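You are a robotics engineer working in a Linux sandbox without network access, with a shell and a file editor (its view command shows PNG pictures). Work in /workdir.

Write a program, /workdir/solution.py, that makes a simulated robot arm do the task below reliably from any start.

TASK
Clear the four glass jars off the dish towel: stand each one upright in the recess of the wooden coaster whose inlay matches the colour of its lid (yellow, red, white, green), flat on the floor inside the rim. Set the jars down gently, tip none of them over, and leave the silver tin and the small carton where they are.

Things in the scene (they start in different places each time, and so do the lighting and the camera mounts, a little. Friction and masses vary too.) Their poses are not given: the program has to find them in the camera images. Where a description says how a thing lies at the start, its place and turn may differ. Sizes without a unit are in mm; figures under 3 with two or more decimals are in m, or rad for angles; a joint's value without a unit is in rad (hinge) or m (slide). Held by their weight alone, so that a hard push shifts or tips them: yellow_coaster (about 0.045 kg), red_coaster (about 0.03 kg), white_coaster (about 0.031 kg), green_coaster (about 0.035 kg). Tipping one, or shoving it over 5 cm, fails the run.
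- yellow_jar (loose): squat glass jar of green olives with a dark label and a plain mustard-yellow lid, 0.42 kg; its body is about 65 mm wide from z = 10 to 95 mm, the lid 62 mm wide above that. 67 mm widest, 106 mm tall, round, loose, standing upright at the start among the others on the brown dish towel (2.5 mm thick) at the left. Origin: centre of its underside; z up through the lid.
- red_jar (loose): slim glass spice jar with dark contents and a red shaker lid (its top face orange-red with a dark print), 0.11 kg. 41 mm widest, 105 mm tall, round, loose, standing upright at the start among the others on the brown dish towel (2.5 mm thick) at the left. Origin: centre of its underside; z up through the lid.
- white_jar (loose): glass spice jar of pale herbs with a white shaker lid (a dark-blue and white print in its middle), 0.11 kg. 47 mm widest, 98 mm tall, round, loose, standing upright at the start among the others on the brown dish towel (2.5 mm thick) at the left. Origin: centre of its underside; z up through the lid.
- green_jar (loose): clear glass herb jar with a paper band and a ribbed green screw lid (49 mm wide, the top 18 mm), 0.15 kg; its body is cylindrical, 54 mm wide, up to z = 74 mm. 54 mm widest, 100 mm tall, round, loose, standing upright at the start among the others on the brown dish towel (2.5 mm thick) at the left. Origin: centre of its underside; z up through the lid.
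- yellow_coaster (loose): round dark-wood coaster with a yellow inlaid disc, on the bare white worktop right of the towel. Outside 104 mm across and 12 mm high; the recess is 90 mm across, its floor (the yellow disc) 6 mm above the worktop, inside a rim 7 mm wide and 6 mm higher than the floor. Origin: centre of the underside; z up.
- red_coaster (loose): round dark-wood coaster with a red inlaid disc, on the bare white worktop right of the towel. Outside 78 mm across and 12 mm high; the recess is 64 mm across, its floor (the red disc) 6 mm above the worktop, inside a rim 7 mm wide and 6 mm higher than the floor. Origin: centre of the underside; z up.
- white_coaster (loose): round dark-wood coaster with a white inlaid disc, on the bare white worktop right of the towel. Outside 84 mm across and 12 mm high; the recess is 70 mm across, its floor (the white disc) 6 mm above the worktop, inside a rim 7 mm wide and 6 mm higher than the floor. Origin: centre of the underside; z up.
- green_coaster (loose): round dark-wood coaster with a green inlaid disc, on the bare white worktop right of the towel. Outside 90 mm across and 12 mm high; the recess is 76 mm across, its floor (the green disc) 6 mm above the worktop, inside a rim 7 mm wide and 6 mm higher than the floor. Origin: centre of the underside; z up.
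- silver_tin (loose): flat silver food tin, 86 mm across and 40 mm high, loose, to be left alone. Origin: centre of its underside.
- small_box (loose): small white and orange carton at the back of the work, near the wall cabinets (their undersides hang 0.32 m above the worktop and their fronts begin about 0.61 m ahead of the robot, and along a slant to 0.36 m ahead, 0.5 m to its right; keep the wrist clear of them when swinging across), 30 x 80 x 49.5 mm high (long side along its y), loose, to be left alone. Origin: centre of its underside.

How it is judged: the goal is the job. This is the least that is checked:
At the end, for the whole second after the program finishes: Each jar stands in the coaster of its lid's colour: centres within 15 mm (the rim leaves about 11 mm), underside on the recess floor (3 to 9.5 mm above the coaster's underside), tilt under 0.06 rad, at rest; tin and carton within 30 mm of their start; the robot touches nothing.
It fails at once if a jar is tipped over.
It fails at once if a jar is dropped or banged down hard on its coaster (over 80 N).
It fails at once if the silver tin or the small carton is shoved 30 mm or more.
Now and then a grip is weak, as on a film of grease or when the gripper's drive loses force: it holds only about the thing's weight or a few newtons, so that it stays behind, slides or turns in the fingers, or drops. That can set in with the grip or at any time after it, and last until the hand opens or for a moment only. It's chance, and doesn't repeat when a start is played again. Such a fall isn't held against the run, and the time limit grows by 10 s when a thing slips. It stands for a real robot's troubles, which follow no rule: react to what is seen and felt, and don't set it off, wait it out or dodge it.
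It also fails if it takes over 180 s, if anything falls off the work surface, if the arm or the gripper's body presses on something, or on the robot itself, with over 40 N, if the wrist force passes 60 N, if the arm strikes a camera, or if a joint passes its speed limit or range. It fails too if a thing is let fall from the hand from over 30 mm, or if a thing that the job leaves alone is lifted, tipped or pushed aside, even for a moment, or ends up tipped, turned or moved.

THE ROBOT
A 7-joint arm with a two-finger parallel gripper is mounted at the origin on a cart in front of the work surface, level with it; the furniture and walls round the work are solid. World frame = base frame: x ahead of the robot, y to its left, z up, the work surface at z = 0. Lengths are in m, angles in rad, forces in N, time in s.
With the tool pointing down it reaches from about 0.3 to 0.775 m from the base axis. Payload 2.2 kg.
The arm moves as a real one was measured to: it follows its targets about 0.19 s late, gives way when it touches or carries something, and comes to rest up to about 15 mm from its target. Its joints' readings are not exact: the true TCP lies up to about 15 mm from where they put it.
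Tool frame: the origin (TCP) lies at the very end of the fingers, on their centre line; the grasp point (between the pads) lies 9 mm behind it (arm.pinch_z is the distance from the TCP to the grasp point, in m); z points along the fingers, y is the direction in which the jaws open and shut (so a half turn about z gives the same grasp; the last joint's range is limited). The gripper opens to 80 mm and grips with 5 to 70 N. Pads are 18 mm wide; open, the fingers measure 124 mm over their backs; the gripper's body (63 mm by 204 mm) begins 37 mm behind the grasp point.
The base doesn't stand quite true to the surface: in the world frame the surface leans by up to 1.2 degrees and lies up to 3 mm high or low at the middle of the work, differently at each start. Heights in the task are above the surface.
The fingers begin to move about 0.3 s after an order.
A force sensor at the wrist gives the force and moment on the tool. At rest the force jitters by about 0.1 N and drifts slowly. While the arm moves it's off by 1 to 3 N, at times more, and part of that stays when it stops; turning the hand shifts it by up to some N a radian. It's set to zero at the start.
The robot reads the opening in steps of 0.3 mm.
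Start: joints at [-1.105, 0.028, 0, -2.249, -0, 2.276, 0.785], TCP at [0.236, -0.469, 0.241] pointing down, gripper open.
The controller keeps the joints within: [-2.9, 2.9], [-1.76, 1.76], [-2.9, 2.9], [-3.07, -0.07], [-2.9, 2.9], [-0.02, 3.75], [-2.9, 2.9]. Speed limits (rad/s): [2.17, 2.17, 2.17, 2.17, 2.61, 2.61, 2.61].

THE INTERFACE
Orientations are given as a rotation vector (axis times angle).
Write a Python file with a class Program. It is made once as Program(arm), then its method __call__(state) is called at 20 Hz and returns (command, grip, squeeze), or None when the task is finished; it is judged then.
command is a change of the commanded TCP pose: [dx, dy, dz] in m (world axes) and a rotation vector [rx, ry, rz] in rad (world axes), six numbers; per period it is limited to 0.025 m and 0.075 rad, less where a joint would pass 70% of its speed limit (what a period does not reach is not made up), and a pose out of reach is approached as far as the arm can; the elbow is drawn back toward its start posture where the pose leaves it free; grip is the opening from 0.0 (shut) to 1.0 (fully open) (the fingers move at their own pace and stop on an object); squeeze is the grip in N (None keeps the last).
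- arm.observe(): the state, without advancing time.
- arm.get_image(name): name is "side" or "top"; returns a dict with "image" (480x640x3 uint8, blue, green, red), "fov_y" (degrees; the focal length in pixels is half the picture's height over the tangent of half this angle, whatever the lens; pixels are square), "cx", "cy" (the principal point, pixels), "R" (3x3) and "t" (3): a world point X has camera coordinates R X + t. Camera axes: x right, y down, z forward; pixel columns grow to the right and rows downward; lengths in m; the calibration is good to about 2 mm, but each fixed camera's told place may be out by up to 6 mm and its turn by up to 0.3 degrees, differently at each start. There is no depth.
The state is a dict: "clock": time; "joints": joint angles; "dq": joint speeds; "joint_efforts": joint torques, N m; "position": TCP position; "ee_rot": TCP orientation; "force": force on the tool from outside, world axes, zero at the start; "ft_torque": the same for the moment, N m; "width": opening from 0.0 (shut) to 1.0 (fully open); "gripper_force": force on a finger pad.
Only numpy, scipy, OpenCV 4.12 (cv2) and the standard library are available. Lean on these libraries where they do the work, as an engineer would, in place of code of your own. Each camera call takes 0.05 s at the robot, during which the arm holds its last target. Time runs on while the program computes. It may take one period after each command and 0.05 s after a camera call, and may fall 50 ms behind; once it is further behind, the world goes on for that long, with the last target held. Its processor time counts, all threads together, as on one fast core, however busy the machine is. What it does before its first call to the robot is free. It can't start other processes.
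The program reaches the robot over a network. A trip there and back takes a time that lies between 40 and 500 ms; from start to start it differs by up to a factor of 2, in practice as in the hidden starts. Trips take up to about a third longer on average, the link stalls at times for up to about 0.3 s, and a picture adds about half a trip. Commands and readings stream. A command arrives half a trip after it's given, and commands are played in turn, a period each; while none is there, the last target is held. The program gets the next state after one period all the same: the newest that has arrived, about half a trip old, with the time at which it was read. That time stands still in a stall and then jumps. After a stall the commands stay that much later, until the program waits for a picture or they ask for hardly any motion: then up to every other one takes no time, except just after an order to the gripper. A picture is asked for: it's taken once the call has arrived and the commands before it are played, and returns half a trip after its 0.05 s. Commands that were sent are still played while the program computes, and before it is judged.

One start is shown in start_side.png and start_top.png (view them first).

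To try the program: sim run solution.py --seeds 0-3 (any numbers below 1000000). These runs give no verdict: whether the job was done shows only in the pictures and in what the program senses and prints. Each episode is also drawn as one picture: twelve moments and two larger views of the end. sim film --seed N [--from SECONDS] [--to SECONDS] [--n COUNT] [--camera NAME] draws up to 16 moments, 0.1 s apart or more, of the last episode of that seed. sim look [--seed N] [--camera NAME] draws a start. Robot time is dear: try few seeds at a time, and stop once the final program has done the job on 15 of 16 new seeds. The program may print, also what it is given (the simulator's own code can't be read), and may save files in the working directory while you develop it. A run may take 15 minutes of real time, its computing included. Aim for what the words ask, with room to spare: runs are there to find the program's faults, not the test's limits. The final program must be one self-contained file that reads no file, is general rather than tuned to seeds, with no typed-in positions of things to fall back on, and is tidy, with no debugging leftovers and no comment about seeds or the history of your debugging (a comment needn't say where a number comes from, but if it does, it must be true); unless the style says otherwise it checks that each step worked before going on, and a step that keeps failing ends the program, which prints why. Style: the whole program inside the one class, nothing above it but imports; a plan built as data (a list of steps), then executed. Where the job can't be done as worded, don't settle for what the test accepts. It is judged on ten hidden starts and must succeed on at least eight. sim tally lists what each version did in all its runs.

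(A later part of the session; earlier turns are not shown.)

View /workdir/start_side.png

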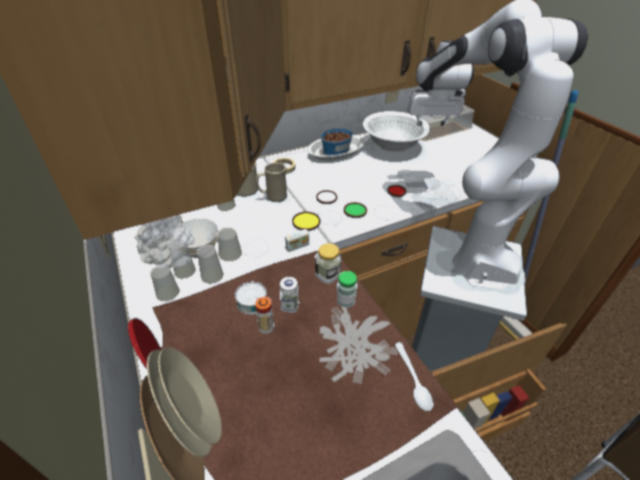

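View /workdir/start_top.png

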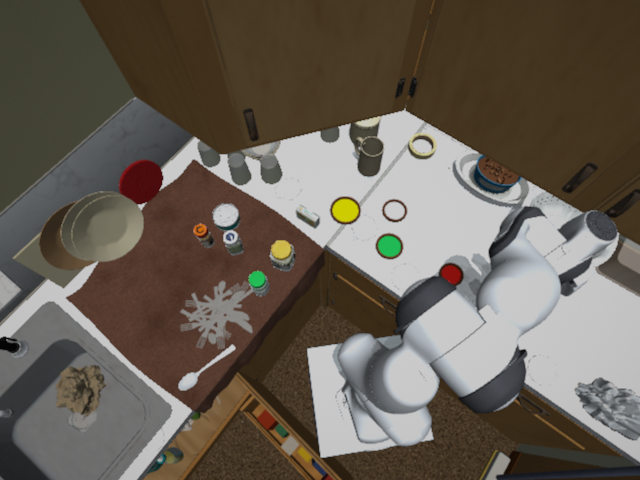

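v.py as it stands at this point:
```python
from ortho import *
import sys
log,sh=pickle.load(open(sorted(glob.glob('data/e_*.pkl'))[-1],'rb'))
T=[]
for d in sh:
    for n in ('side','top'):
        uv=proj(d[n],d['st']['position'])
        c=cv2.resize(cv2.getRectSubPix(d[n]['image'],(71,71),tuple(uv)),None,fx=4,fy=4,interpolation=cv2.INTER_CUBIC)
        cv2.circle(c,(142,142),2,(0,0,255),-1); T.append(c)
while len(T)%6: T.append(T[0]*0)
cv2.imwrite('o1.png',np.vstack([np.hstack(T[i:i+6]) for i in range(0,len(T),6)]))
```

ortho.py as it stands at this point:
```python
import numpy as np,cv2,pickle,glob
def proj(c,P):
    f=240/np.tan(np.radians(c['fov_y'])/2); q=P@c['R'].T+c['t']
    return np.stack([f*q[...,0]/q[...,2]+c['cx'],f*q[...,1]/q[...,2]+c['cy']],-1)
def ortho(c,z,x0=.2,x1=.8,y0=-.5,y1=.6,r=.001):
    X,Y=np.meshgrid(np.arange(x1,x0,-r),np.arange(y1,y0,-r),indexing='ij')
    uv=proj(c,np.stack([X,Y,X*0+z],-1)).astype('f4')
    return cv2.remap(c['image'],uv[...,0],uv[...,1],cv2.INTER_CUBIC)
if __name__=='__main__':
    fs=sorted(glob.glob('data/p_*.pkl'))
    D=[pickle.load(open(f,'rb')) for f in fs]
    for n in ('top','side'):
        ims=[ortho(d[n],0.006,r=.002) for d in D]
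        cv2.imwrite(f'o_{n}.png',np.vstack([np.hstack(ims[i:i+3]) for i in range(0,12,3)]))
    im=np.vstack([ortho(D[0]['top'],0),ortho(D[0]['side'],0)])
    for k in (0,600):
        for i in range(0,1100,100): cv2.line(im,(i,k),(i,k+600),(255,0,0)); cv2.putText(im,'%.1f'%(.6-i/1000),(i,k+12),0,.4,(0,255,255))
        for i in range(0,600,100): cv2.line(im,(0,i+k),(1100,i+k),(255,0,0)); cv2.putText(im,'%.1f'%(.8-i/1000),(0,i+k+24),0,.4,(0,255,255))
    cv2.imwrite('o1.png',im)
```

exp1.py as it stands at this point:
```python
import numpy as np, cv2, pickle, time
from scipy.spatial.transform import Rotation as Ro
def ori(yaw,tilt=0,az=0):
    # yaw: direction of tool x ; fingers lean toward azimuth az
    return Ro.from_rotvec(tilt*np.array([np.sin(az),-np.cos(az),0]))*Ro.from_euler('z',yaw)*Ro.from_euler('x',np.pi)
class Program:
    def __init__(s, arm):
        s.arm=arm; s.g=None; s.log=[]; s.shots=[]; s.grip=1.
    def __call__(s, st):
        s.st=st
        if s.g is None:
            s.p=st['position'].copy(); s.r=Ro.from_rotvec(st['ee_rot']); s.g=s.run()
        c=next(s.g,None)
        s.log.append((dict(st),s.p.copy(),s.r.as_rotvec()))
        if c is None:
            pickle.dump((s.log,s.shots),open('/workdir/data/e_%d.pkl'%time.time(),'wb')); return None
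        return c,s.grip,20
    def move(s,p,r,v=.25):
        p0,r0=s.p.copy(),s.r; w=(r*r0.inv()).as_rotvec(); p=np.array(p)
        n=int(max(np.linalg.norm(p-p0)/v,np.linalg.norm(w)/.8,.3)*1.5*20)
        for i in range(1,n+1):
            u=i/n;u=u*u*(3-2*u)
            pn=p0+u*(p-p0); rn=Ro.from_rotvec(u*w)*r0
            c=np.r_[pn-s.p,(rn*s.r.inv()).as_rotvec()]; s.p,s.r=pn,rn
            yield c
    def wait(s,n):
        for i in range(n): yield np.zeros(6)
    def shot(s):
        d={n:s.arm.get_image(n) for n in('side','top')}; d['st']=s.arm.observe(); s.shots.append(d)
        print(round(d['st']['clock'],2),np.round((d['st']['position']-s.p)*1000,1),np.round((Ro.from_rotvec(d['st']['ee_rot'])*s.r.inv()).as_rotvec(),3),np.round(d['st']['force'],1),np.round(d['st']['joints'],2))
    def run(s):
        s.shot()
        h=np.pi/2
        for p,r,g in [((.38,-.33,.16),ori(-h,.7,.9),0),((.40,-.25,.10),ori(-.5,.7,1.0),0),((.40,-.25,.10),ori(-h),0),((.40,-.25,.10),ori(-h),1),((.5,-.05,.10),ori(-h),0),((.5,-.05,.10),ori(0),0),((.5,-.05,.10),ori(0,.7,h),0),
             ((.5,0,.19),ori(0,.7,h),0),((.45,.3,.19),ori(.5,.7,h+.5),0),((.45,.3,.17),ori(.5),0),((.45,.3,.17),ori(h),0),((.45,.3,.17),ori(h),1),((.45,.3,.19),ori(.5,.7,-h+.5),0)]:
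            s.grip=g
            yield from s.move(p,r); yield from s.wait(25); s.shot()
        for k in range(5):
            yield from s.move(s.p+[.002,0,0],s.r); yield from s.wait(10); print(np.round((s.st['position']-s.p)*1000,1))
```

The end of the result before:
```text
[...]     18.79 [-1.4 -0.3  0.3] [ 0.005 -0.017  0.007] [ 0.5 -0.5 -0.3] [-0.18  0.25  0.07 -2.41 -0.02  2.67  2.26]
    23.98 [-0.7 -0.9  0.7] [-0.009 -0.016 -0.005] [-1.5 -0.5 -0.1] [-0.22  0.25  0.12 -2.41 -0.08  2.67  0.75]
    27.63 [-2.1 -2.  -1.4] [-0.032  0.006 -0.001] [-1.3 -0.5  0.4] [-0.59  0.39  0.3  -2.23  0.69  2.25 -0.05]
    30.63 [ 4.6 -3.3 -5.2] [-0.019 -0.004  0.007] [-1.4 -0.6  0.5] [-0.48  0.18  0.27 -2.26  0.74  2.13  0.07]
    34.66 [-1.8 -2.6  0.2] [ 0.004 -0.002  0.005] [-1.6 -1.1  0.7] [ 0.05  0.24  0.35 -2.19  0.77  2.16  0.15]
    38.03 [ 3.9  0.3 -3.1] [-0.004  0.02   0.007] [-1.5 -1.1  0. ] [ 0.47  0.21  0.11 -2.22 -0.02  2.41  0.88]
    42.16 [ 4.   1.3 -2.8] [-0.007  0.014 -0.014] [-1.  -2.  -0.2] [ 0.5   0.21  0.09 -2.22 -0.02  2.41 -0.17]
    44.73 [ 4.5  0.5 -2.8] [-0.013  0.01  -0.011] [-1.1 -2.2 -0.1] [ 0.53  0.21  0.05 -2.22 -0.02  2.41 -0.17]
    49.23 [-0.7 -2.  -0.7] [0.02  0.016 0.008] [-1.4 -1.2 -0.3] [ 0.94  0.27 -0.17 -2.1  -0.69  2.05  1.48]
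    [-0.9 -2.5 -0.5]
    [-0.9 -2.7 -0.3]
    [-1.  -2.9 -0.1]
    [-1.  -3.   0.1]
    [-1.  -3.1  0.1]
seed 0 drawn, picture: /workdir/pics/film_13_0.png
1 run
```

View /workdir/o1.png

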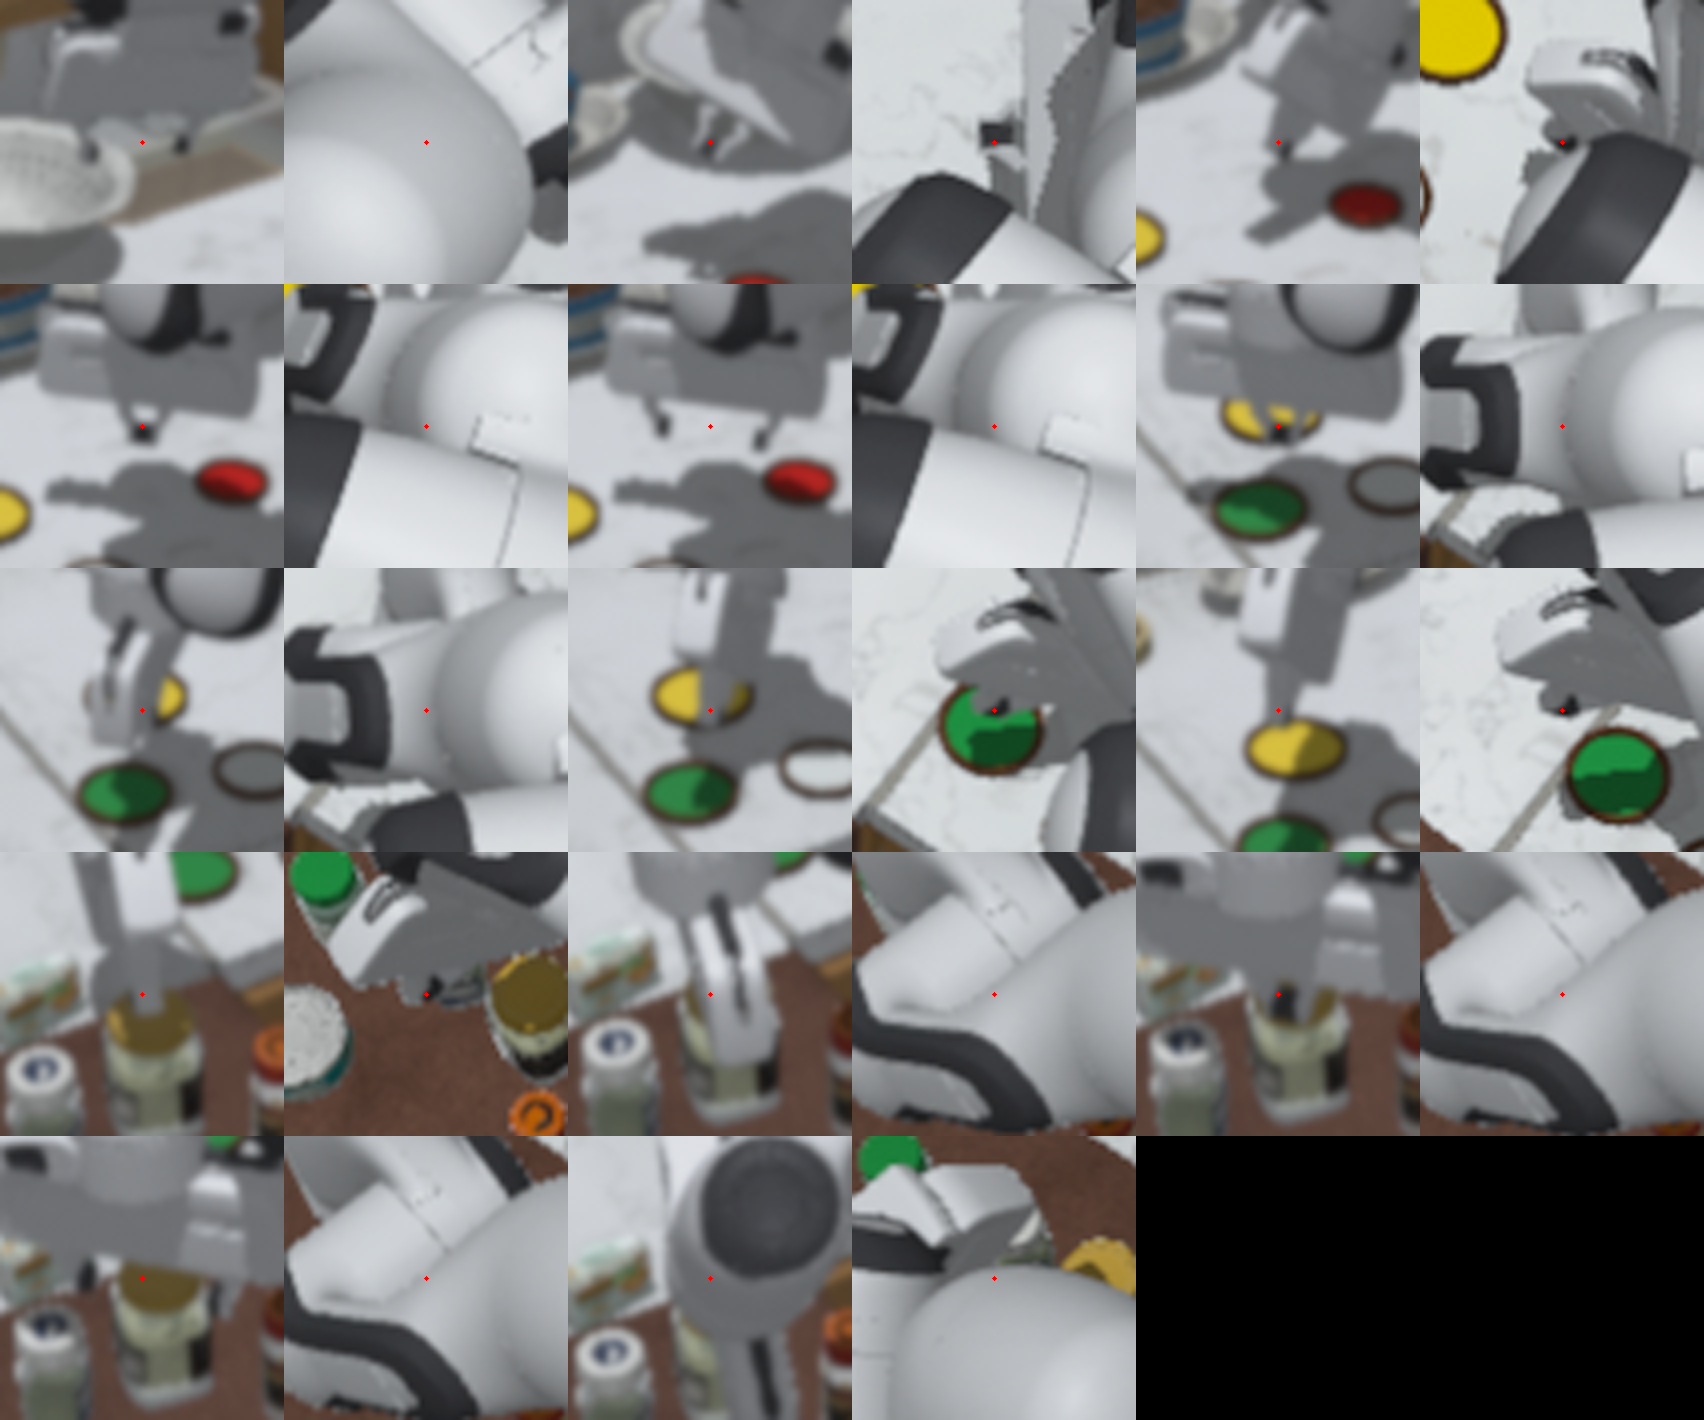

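```bash
cd /workdir; python3 - <<'E'
s=open('exp1.py').read()
s=s[:s.index('    def run(s):')]+'''    def show(s,p,tilt):
        C=[-d['R'].T@d['t']-p for d in (s.shots[0]['side'],s.shots[0]['top'])]
        y=np.cross(C[0],C[1]); y/=np.linalg.norm(y)
        z=-C[1]/np.linalg.norm(C[1]); z=Ro.from_rotvec(y*tilt).apply(z)
        y=-y
        return Ro.from_matrix(np.c_[np.cross(y,z),y,z])
    def touch(s):
        yield from s.wait(10)
        f0=s.st['force'][2]
        for i in range(200):
            if s.st['force'][2]-f0>3: break
            s.p[2]-=.0005; yield np.array([0,0,-.0005,0,0,0])
        yield from s.wait(15); s.shot(); s.shots[-1]['touch']=1
    def run(s):
        s.shot(); s.grip=0
        h=np.pi/2
        for p,t in [((.40,-.30,.16),.9),((.45,-.15,.12),.9),((.52,-.02,.14),.9),((.52,-.02,.14),.7),((.52,.15,.19),.9),((.50,.25,.22),.9),((.46,.42,.19),.9),((.46,.42,.19),.7),((.40,.3,.19),.8)]:
            p=np.array(p); r=s.show(p,t); print(np.round(r.as_matrix()[:,2],2))
            yield from s.move(p,r); yield from s.wait(12); s.shot()
        for p,yw in [((.46,.35,.16),-1.2),((.5,.15,.16),-1.2),((.5,-.1,.16),-1.3),((.46,-.28,.05),-1.4),((.46,-.28,.025),-1.4)]:
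            yield from s.move(p,ori(yw)); yield from s.wait(12); s.shot()
        yield from s.touch()
'''
open('exp2.py','w').write(s)
E
sim run exp2.py --seeds 0; sed -i 's/(71,71)/(41,41)/; s/fx=4,fy=4/fx=7,fy=7/; s/(142,142)/(143,143)/' v.py; python3 v.py
```

View /workdir/o1.png

```text
seed 0: ran (42.71 s, 0.05 s of it while the program computed)
  peaks (forces smoothed over 0.04 s; joint_speed as a share of its limit): {'wrist_N': 5.21, 'joint_speed': 0.7}
  printed:
    0.72 [-0. -0. -0.] [-0. -0.  0.] [0.  0.  0.1] [-1.11  0.03  0.   -2.25 -0.    2.28  0.79]
    [ 0.37  0.52 -0.77]
    3.67 [-1.5 -2.2 -2.3] [-0.024  0.004  0.016] [ 0.4 -0.3  0.6] [-1.01  0.23  0.17 -2.26  0.76  2.15  0.91]
    [ 0.36  0.62 -0.7 ]
    6.05 [-0.   0.5  2.9] [0.011 0.012 0.009] [ 0.2 -0.6  1. ] [-0.86  0.25  0.31 -2.4   1.03  2.25  0.89]
    [ 0.35  0.7  -0.63]
    8.39 [-5.   0.4  1.3] [-0.     0.002  0.018] [ 0.3 -0.4  1.1] [-0.65  0.26  0.39 -2.37  1.25  2.31  0.9 ]
    [ 0.4   0.54 -0.74]
    10.28 [ 4.  -0.5 -4.7] [ 0.008 -0.001  0.021] [ 0.4 -0.4  1. ] [-0.51  0.23  0.35 -2.39  1.31  2.53  0.93]
    [ 0.31  0.79 -0.53]
    12.8 [ 0.3 -2.4 -8.1] [-0.018  0.     0.01 ] [ 0.2 -0.3  1.2] [-0.27  0.17  0.36 -2.39  1.54  2.34  0.94]
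    [ 0.28  0.83 -0.48]
    14.83 [ 1.  -0.8 -4.8] [ 0.001 -0.003  0.019] [-0.2 -0.7  1.1] [-0.06  0.12  0.34 -2.39  1.71  2.34  0.97]
    [ 0.24  0.9  -0.37]
    17.35 [-1.8 -2.8  0.1] [0.006 0.009 0.012] [ 0.2 -0.8  1.1] [ 0.29  0.31  0.33 -2.25  2.09  2.41  0.85]
    [ 0.3   0.79 -0.53]
    19.25 [ 1.6 -1.  -5.9] [-0.001 -0.006  0.017] [ 0.2 -0.5  1.2] [ 0.47  0.29  0.23 -2.2   2.1   2.66  0.92]
    [ 0.29  0.8  -0.53]
    21.51 [ 7.1  0.  -4.8] [-0.011 -0.008 -0.015] [ 0.2 -0.3  1.1] [ 0.44  0.01  0.09 -2.57  2.06  2.51  0.92]
    25.08 [-3.7 -3.7  1.3] [ 0.068 -0.015 -0.005] [-0.   0.2 -0. ] [ 0.72  0.27 -0.08 -2.17  0.11  2.49  2.55]
    27.89 [ 1.9 -1.6 -2.4] [ 0.041  0.005 -0.02 ] [ 0.3 -0.  -0.1] [ 0.41  0.17 -0.13 -2.32  0.1   2.49  2.21]
    31.06 [-5.  -2.3 -0.3] [ 0.039 -0.006 -0.014] [ 0.3 -0.   0.2] [-0.02  0.13 -0.19 -2.37  0.11  2.49  1.81]
    33.92 [-5.8  1.3  2.8] [ 0.056 -0.006 -0.015] [ 0.3 -0.2  0.1] [-0.43  0.44 -0.12 -2.25  0.22  2.66  1.47]
    35.89 [-6.   1.1  3.6] [ 0.058 -0.009 -0.005] [ 0.3 -0.   0. ] [-0.49  0.5  -0.06 -2.24  0.2   2.71  1.47]
    41.23 [-6.8  1.  10.4] [ 0.056 -0.006 -0.004] [-1.9  1.5  4.6] [-0.58  0.57  0.02 -2.22  0.11  2.76  1.53]
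seed 0 drawn, picture: /workdir/pics/film_14_0.png
1 run
```

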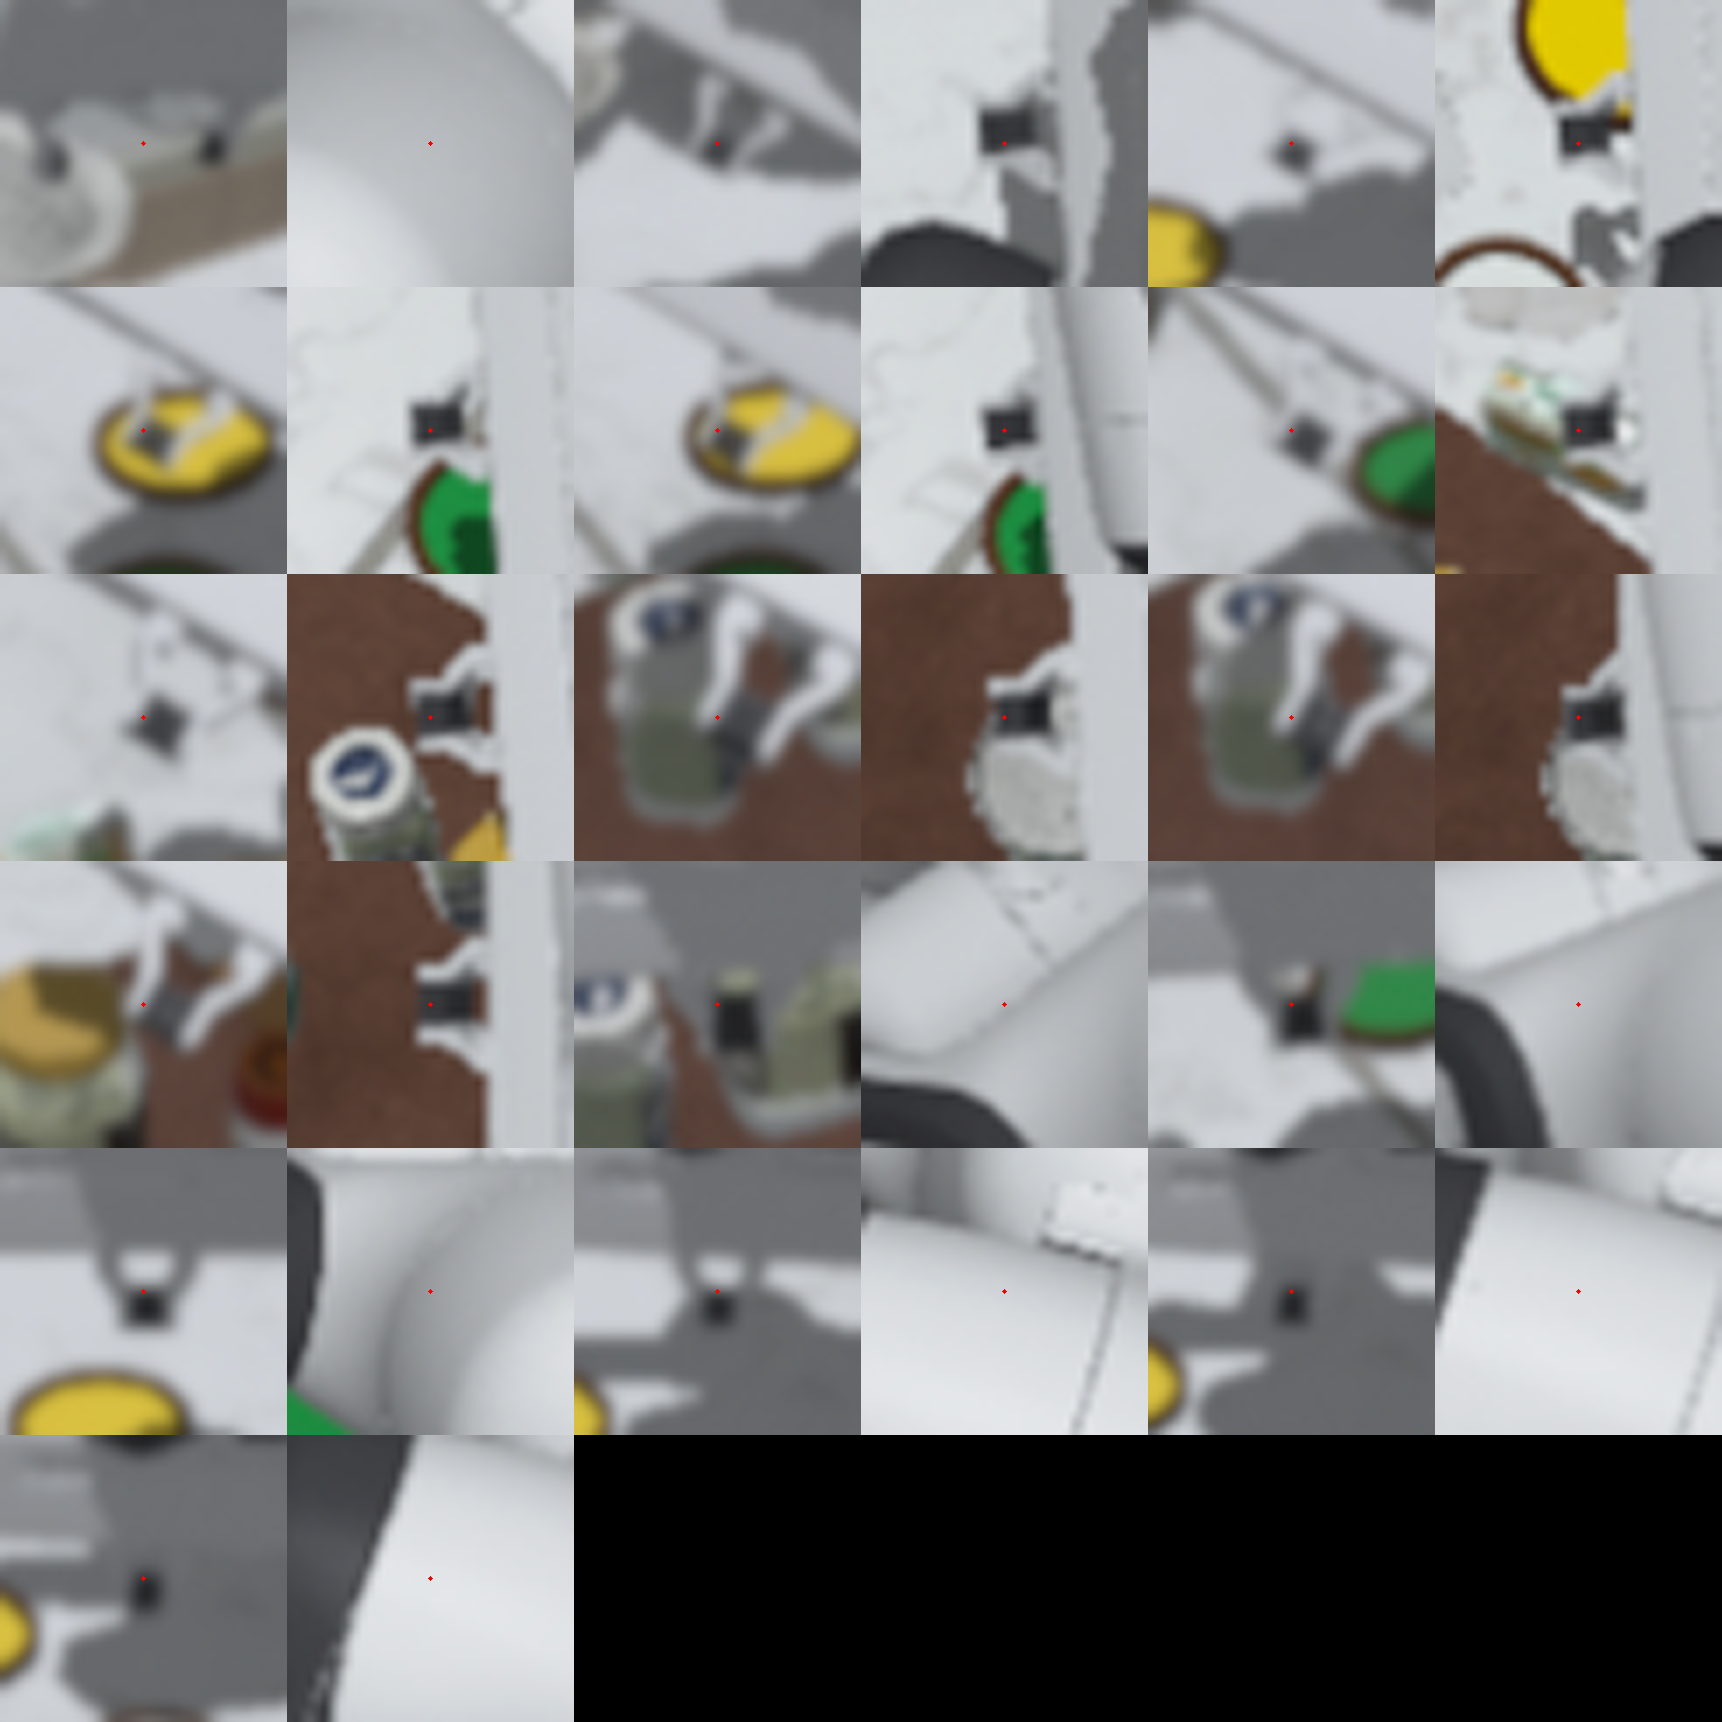

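```bash
cd /workdir; cat > t.py <<'E'
from ortho import *
D=[pickle.load(open(f,'rb')) for f in sorted(glob.glob('data/p_*.pkl'))]
ims=[ortho(D[i][n],0.103,x0=.33,x1=.7,y0=-.0,y1=.56,r=.001) for i in (1,6,8,11) for n in ('top','side')]
ims+=[ortho(D[i]['top'],0.05,x0=.33,x1=.7,y0=-.26,y1=.3,r=.001) for i in (1,6,8,11)]
cv2.imwrite('o1.png',np.vstack([np.hstack([ims[2*i],ims[2*i+1],ims[8+i]]) for i in range(4)]))
E
python3 t.py
```

View /workdir/o1.png

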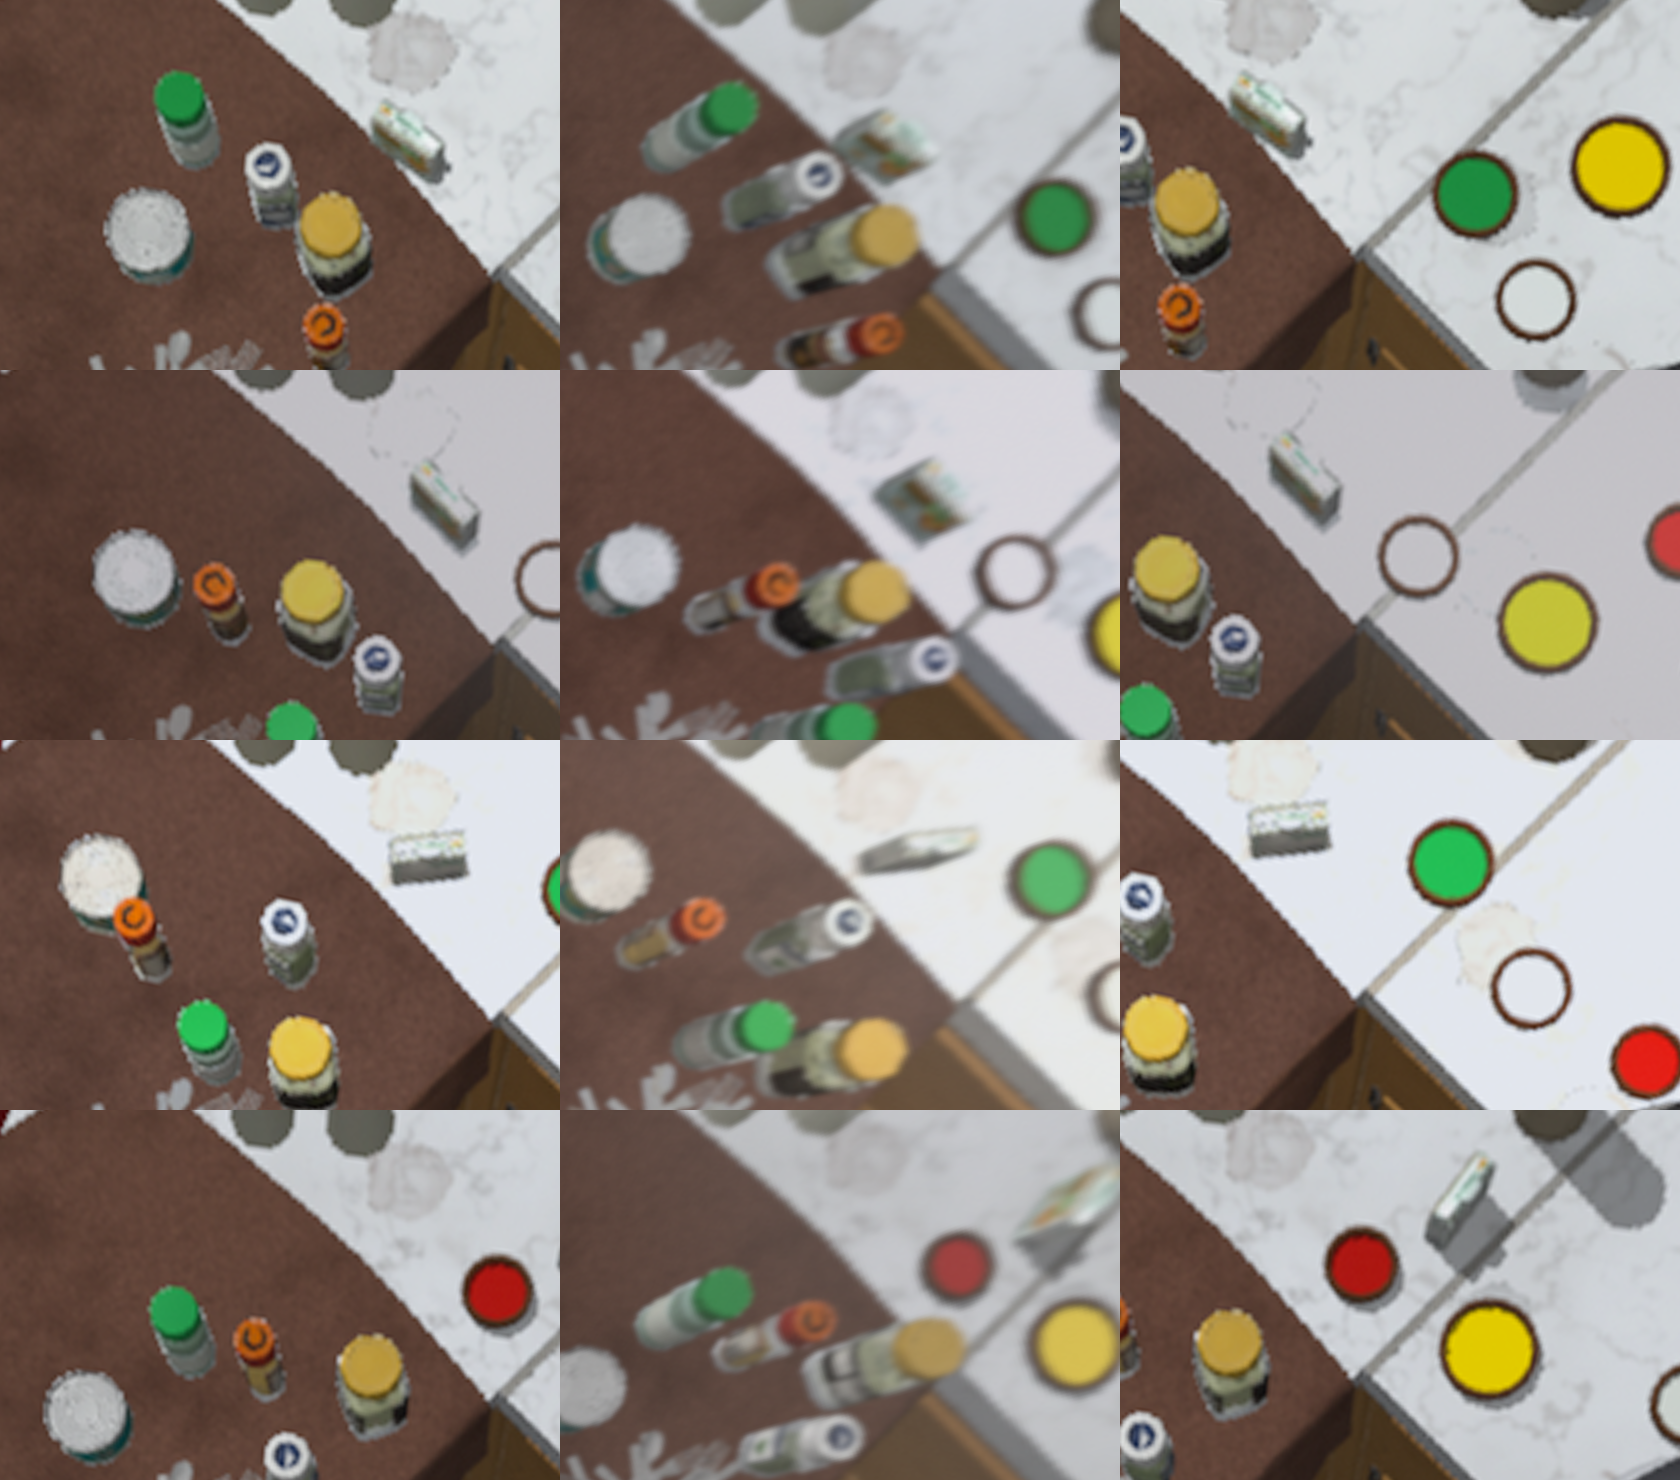

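```bash
cd /workdir; cat > vis.py <<'E'
import cv2
import numpy as np
from scipy import ndimage
from scipy.spatial.transform import Rotation


class V:
    # height, widest radius, lid radius, gripped width, grip height, coaster radius
    JARS = {
        "yellow": dict(height=0.106, radius=0.0335, lid=0.0300, width=0.065, grip=0.081, coaster=0.052),
        "red": dict(height=0.105, radius=0.0205, lid=0.0195, width=0.041, grip=0.081, coaster=0.039),
        "white": dict(height=0.098, radius=0.0235, lid=0.0220, width=0.047, grip=0.081, coaster=0.042),
        "green": dict(height=0.100, radius=0.0270, lid=0.0240, width=0.049, grip=0.088, coaster=0.045),
    }
    CELL = 0.0025
    GRID = np.stack(np.meshgrid(np.arange(0.24, 0.72, CELL), np.arange(-0.52, 0.64, CELL), indexing="ij"), -1)

    @staticmethod
    def project(cam, points):
        local = np.asarray(points) @ cam["R"].T + cam["t"]
        focal = 240 / np.tan(np.radians(cam["fov_y"]) / 2)
        return focal * local[..., :2] / local[..., 2:] + (cam["cx"], cam["cy"])

    @staticmethod
    def sample(image, pixels):
        pixels = pixels.astype(np.float32)
        return cv2.remap(image, pixels[..., 0], pixels[..., 1], cv2.INTER_CUBIC)

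    def plan_view(self, cam, z):
        points = np.dstack([self.GRID, np.broadcast_to(z, self.GRID.shape[:2])])
        return self.sample(cam["image"], self.project(cam, points))

    @staticmethod
    def colour_mask(image, colour):
        h, s, v = cv2.split(cv2.cvtColor(image, cv2.COLOR_BGR2HSV).astype(np.int16))
        b, g, r = cv2.split(image.astype(np.int16))
        masks = {
            "yellow": lambda: (h >= 18) & (h <= 34) & (s > 115) & (v > 85),
            "green": lambda: (h >= 55) & (h <= 82) & (s > 85) & (v > 50),
            "red": lambda: ((h <= 15) | (h >= 172)) & (s > 140) & (r - g > 50),
            "blue": lambda: (b - g > 0.12 * b) & (b - r > 0.15 * b),
            "white": lambda: (s < 45) & (v > 85),
            "wood": lambda: (r - b > 0.13 * r) & (r > g) & (v < 160),
        }
        return masks[colour]().astype(np.float32)

    def share(self, mask, inner, outer):
        n = int(outer / self.CELL) + 1
        distance = np.hypot(*np.mgrid[-n:n + 1, -n:n + 1]) * self.CELL
        kernel = ((distance >= inner) & (distance <= outer)).astype(np.float32)
        return cv2.filter2D(mask, -1, kernel / kernel.sum(), borderType=cv2.BORDER_CONSTANT)

    def lid_score(self, view, colour):
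        r = self.JARS[colour]["lid"]
        if colour == "white":
            blue = self.colour_mask(view, "blue")
            return (np.minimum(1.5 * self.share(blue, 0, 0.012), 1) * self.share(self.colour_mask(view, "white"), 0.015, r)
                    - 2 * self.share(blue, 0.017, 0.03))
        mask = self.colour_mask(view, colour)
        return self.share(mask, 0, r) - 1.2 * self.share(mask, r + 0.004, r + 0.012)

    def coaster_score(self, view, colour):
        r = self.JARS[colour]["coaster"]
        inlay = self.share(self.colour_mask(view, colour), 0, r - 0.012)
        grey = view.max(2).astype(np.float32)
        rim = self.share(grey, r - 0.007, r)
        beside = np.minimum(self.share(grey, r - 0.018, r - 0.011), self.share(grey, r + 0.003, r + 0.009))
        if colour == "white":
            return inlay * np.minimum(3 * (1 - rim / (beside + 1)), 1)
        return inlay - self.share(self.colour_mask(view, colour), r, r + 0.008) + 0.2 * (1 - rim / (beside + 1))

    def fit_outline(self, cam, outline, normals, reach):
        """Pixel shift that lays an outline on the picture's edges, and the share of it that lies on one."""
        image = cam["image"].astype(np.float32)

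        def edge(pixels):
            step = self.sample(image, pixels + 0.5 * normals) - self.sample(image, pixels - 0.5 * normals)
            return np.linalg.norm(step, axis=-1)

        steps = np.arange(-reach, reach + 0.01, 0.5)
        shifts = np.stack(np.meshgrid(steps, steps), -1).reshape(-1, 2)
        shift = shifts[np.sqrt(edge(outline + shifts[:, None])).mean(1).argmax()]
        along = np.linspace(-1.5, 1.5, 25)
        strength = ndimage.gaussian_filter1d(edge(outline + shift + along[:, None, None] * normals), 2, axis=0, mode="nearest")
        best = strength.argmax(0)
        offset = along[best]
        found = (np.abs(offset) < 1.4) & (strength.max(0) > 8)
        model = np.c_[normals, np.ones(len(normals))]
        fit = np.zeros(3)
        for _ in range(6):
            weight = found / (1 + ((offset - model @ fit) / 0.4) ** 2)
            fit = np.linalg.solve(model.T @ (weight[:, None] * model) + np.diag([0.1, 0.1, 2]), model.T @ (weight * offset))
        self.dbg=fit[2]
        return shift + fit[:2], np.mean(found & (np.abs(offset - model @ fit) < 0.6))

    def fit_circle(self, cam, centre, radius, reach):
        angle = np.linspace(0, 2 * np.pi, 48, endpoint=False)
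        outline = self.project(cam, centre + radius * np.c_[np.cos(angle), np.sin(angle), 0 * angle])
        tangent = np.roll(outline, 1, 0) - np.roll(outline, -1, 0)
        normals = tangent[:, ::-1] * (1, -1) / np.linalg.norm(tangent, axis=1, keepdims=True)
        shift, quality = self.fit_outline(cam, outline, normals, reach)
        return self.project(cam, centre) + shift, quality

    def find(self, cam, kind, colour, z, near=None, within=0.04):
        jar = self.JARS[colour]
        view = self.plan_view(cam, z)
        score = self.lid_score(view, colour) if kind == "lid" else self.coaster_score(view, colour)
        if near is not None:
            score[np.linalg.norm(self.GRID - near, axis=-1) > within] = -1
        cell = np.unravel_index(score.argmax(), score.shape)
        radius = jar["lid"] if kind == "lid" else jar["coaster"] - 0.0075
        pixel, quality = self.fit_circle(cam, np.r_[self.GRID[cell], z], radius, 3 if kind=='lid' else 1)
        return pixel, score[cell], quality, self.GRID[cell]
E
cat > t.py <<'E'
from ortho import *
from vis import V
import time
D=[pickle.load(open(f,'rb')) for f in sorted(glob.glob('data/p_*.pkl'))]
v=V(); rows=[]
for i,d in enumerate(D):
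    row=[]
    for n in ('top','side'):
        o=''
        for kind in ('lid','coaster'):
            for c,j in V.JARS.items():
                z=j['height']+.0025 if kind=='lid' else .009
                t=time.process_time();px,s,q,xy=v.find(d[n],kind,c,z);t=time.process_time()-t
                o+=' %s %.2f %.2f %+.1f |'%(c[0],s,q,v.dbg)
                im=cv2.resize(cv2.getRectSubPix(d[n]['image'],(37,37),tuple(px)),None,fx=3,fy=3,interpolation=cv2.INTER_CUBIC)
                a=np.linspace(0,6.28,16);r=j['lid'] if kind=='lid' else j['coaster']-.007
                P=proj(d[n],np.r_[xy,z]+r*np.c_[np.cos(a),np.sin(a),0*a])-proj(d[n],np.r_[xy,z])
                for p in P*3+55: cv2.circle(im,tuple(np.round(p).astype(int)),1,(255,0,255),-1)
                row.append(im)
        print(i,n[:3],o,round(t,3))
    rows.append(np.hstack(row))
cv2.imwrite('o1.png',np.vstack(rows))
E
python3 t.py
```

View /workdir/o1.png

```text
0 top  y 1.00 0.79 +0.1 | r 0.87 0.83 +0.1 | w 0.87 0.69 +0.0 | g 1.00 0.67 +0.3 | y 1.11 0.79 -0.0 | r 1.11 0.54 -0.1 | w 1.00 1.00 -0.1 | g 1.09 0.42 +0.1 | 0.052
0 sid  y 0.97 0.81 +0.0 | r 0.87 0.94 +0.3 | w 0.38 0.56 -0.3 | g 0.92 0.85 +0.2 | y 0.94 0.69 -0.3 | r 1.07 0.58 +0.6 | w 1.00 0.96 -0.4 | g 1.05 0.73 +0.4 | 0.052
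1 top  y 0.99 0.83 +0.1 | r 0.84 0.83 +0.2 | w 0.97 1.00 +0.2 | g 0.98 0.85 +0.2 | y 1.11 0.85 -0.0 | r 0.65 0.42 +0.2 | w 1.00 1.00 +0.0 | g 1.08 0.29 -0.0 | 0.057
1 sid  y 0.96 0.79 -0.2 | r 0.84 1.00 +0.2 | w 0.43 0.98 +0.4 | g 0.94 0.79 +0.2 | y 1.07 0.79 +0.4 | r 1.05 0.46 +0.5 | w 1.00 0.96 -0.5 | g 1.04 0.71 +0.4 | 0.038
2 top  y 1.00 0.73 +0.1 | r 0.88 0.96 +0.2 | w 0.98 1.00 +0.4 | g 0.99 0.81 +0.1 | y 1.11 0.75 -0.0 | r 1.10 0.33 -0.1 | w 1.00 1.00 -0.1 | g 1.08 0.40 -0.1 | 0.061
2 sid  y 0.96 0.85 -0.0 | r 0.89 0.83 -0.1 | w 0.63 0.96 +0.4 | g 0.93 0.56 +0.2 | y 1.07 0.75 +0.5 | r 1.04 0.48 +0.4 | w 0.93 0.71 +0.2 | g 1.03 0.73 +0.5 | 0.052
3 top  y 1.00 0.88 +0.0 | r 0.82 1.00 +0.3 | w 1.00 1.00 +0.3 | g 1.00 0.85 +0.2 | y 1.10 0.75 -0.0 | r 1.09 0.19 -0.1 | w 1.00 1.00 +0.1 | g 0.97 0.48 +0.2 | 0.056
3 sid  y 0.97 0.90 +0.1 | r 0.89 0.90 +0.2 | w 0.43 0.40 +0.3 | g 0.84 0.88 +0.2 | y 1.05 0.67 +0.3 | r 1.05 0.38 +0.4 | w 0.99 1.00 -0.3 | g 1.05 0.77 +0.5 | 0.048
4 top  y 1.00 0.77 +0.1 | r 0.88 0.94 +0.2 | w 1.00 0.98 +0.3 | g 1.00 0.77 +0.2 | y 1.10 0.77 -0.1 | r 1.10 0.31 -0.1 | w 1.00 1.00 -0.0 | g 1.08 0.31 +0.0 | 0.051
4 sid  y 0.99 1.00 +0.1 | r 0.95 1.00 +0.3 | w 0.37 0.88 +0.3 | g 0.95 0.83 -0.1 | y 1.06 0.46 +0.4 | r 1.05 0.62 +0.5 | w 0.96 1.00 -0.4 | g 1.04 0.73 +0.5 | 0.05
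5 top  y 1.00 0.92 +0.1 | r 0.91 0.98 +0.3 | w 1.00 1.00 +0.4 | g 1.00 0.65 +0.3 | y 1.10 0.54 -0.2 | r 1.10 0.21 -0.0 | w 0.93 0.71 -0.1 | g 1.09 0.29 -0.0 | 0.053
5 sid  y 0.98 0.96 +0.2 | r 0.85 1.00 +0.3 | w 0.61 0.92 +0.3 | g 0.98 0.75 -0.1 | y 1.07 0.77 +0.5 | r 1.07 0.58 +0.5 | w 0.97 0.94 -0.7 | g 1.06 0.79 +0.4 | 0.053
6 top  y 1.00 0.96 +0.0 | r 0.84 0.98 +0.3 | w 1.00 1.00 +0.2 | g 1.00 0.88 +0.2 | y 1.09 1.00 -0.1 | r 1.09 0.40 -0.0 | w 1.00 1.00 -0.1 | g 1.08 0.69 -0.1 | 0.055
6 sid  y 0.97 0.73 +0.0 | r 0.90 0.98 +0.4 | w 0.80 1.00 +0.4 | g 0.90 0.92 +0.2 | y 1.07 0.38 -0.0 | r 1.06 0.52 +0.6 | w 1.00 1.00 -0.3 | g 1.05 0.73 +0.4 | 0.053
7 top  y 0.99 0.98 +0.2 | r 0.88 0.83 +0.3 | w 1.00 1.00 +0.3 | g 1.00 0.96 +0.1 | y 1.11 0.96 -0.0 | r 1.10 0.40 -0.0 | w 1.00 0.94 -0.0 | g 1.09 0.40 +0.1 | 0.054
7 sid  y 0.93 0.75 -0.2 | r 0.98 1.00 +0.4 | w 0.67 1.00 +0.6 | g 0.92 0.96 +0.2 | y 1.06 0.79 +0.5 | r 1.07 0.65 +0.6 | w 0.85 0.92 -0.5 | g 1.05 0.77 +0.5 | 0.049
8 top  y 1.00 0.85 +0.1 | r 0.92 0.98 +0.1 | w 1.00 0.96 +0.2 | g 1.00 0.83 +0.3 | y 1.10 0.73 +0.0 | r 1.10 0.10 +0.0 | w 1.00 0.98 +0.1 | g 1.09 0.40 -0.1 | 0.06
8 sid  y 0.96 1.00 +0.0 | r 0.95 0.96 +0.4 | w 0.23 0.38 -0.4 | g 0.99 0.85 +0.3 | y 1.04 0.50 -0.2 | r 1.05 0.75 +0.6 | w 0.87 0.98 -0.4 | g 1.05 0.71 +0.6 | 0.058
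9 top  y 1.00 0.90 +0.1 | r 0.90 1.00 +0.2 | w 1.00 0.96 +0.3 | g 0.98 0.88 +0.2 | y 0.97 0.48 +0.0 | r 1.10 0.21 +0.1 | w 1.00 0.96 -0.0 | g 1.10 0.44 +0.1 | 0.057
9 sid  y 0.99 0.90 -0.1 | r 0.81 0.92 -0.1 | w 0.39 0.46 +0.0 | g 0.95 0.81 -0.2 | y 1.06 0.73 +0.4 | r 1.04 0.69 +0.7 | w 0.95 0.67 -0.4 | g 1.05 0.75 +0.5 | 0.055
10 top  y 1.00 0.88 +0.1 | r 0.86 0.92 +0.3 | w 0.91 1.00 +0.2 | g 1.00 0.71 +0.3 | y 1.10 0.83 -0.1 | r 1.09 0.33 -0.0 | w 1.00 0.92 -0.1 | g 1.07 0.19 -0.0 | 0.049
10 sid  y 0.98 0.96 -0.0 | r 0.36 0.35 +0.5 | w 0.33 0.33 -0.0 | g 0.96 0.33 +0.3 | y 1.05 0.83 -0.5 | r 0.27 0.67 +0.5 | w 0.73 0.65 +0.2 | g 0.88 0.65 +0.3 | 0.06
11 top  y 0.99 0.81 +0.1 | r 0.83 0.90 +0.1 | w 0.98 1.00 +0.2 | g 0.99 0.88 +0.1 | y 1.10 0.90 -0.1 | r 1.10 0.12 -0.1 | w 1.00 1.00 -0.2 | g 0.73 0.31 -0.2 | 0.05
11 sid  y 0.89 0.69 -0.2 | r 0.97 0.31 +0.3 | w 0.30 0.46 +0.3 | g 0.97 0.81 +0.3 | y 1.05 0.73 -0.4 | r 0.98 0.69 +0.7 | w 0.80 0.83 -0.5 | g 1.03 0.77 +0.5 | 0.05
```

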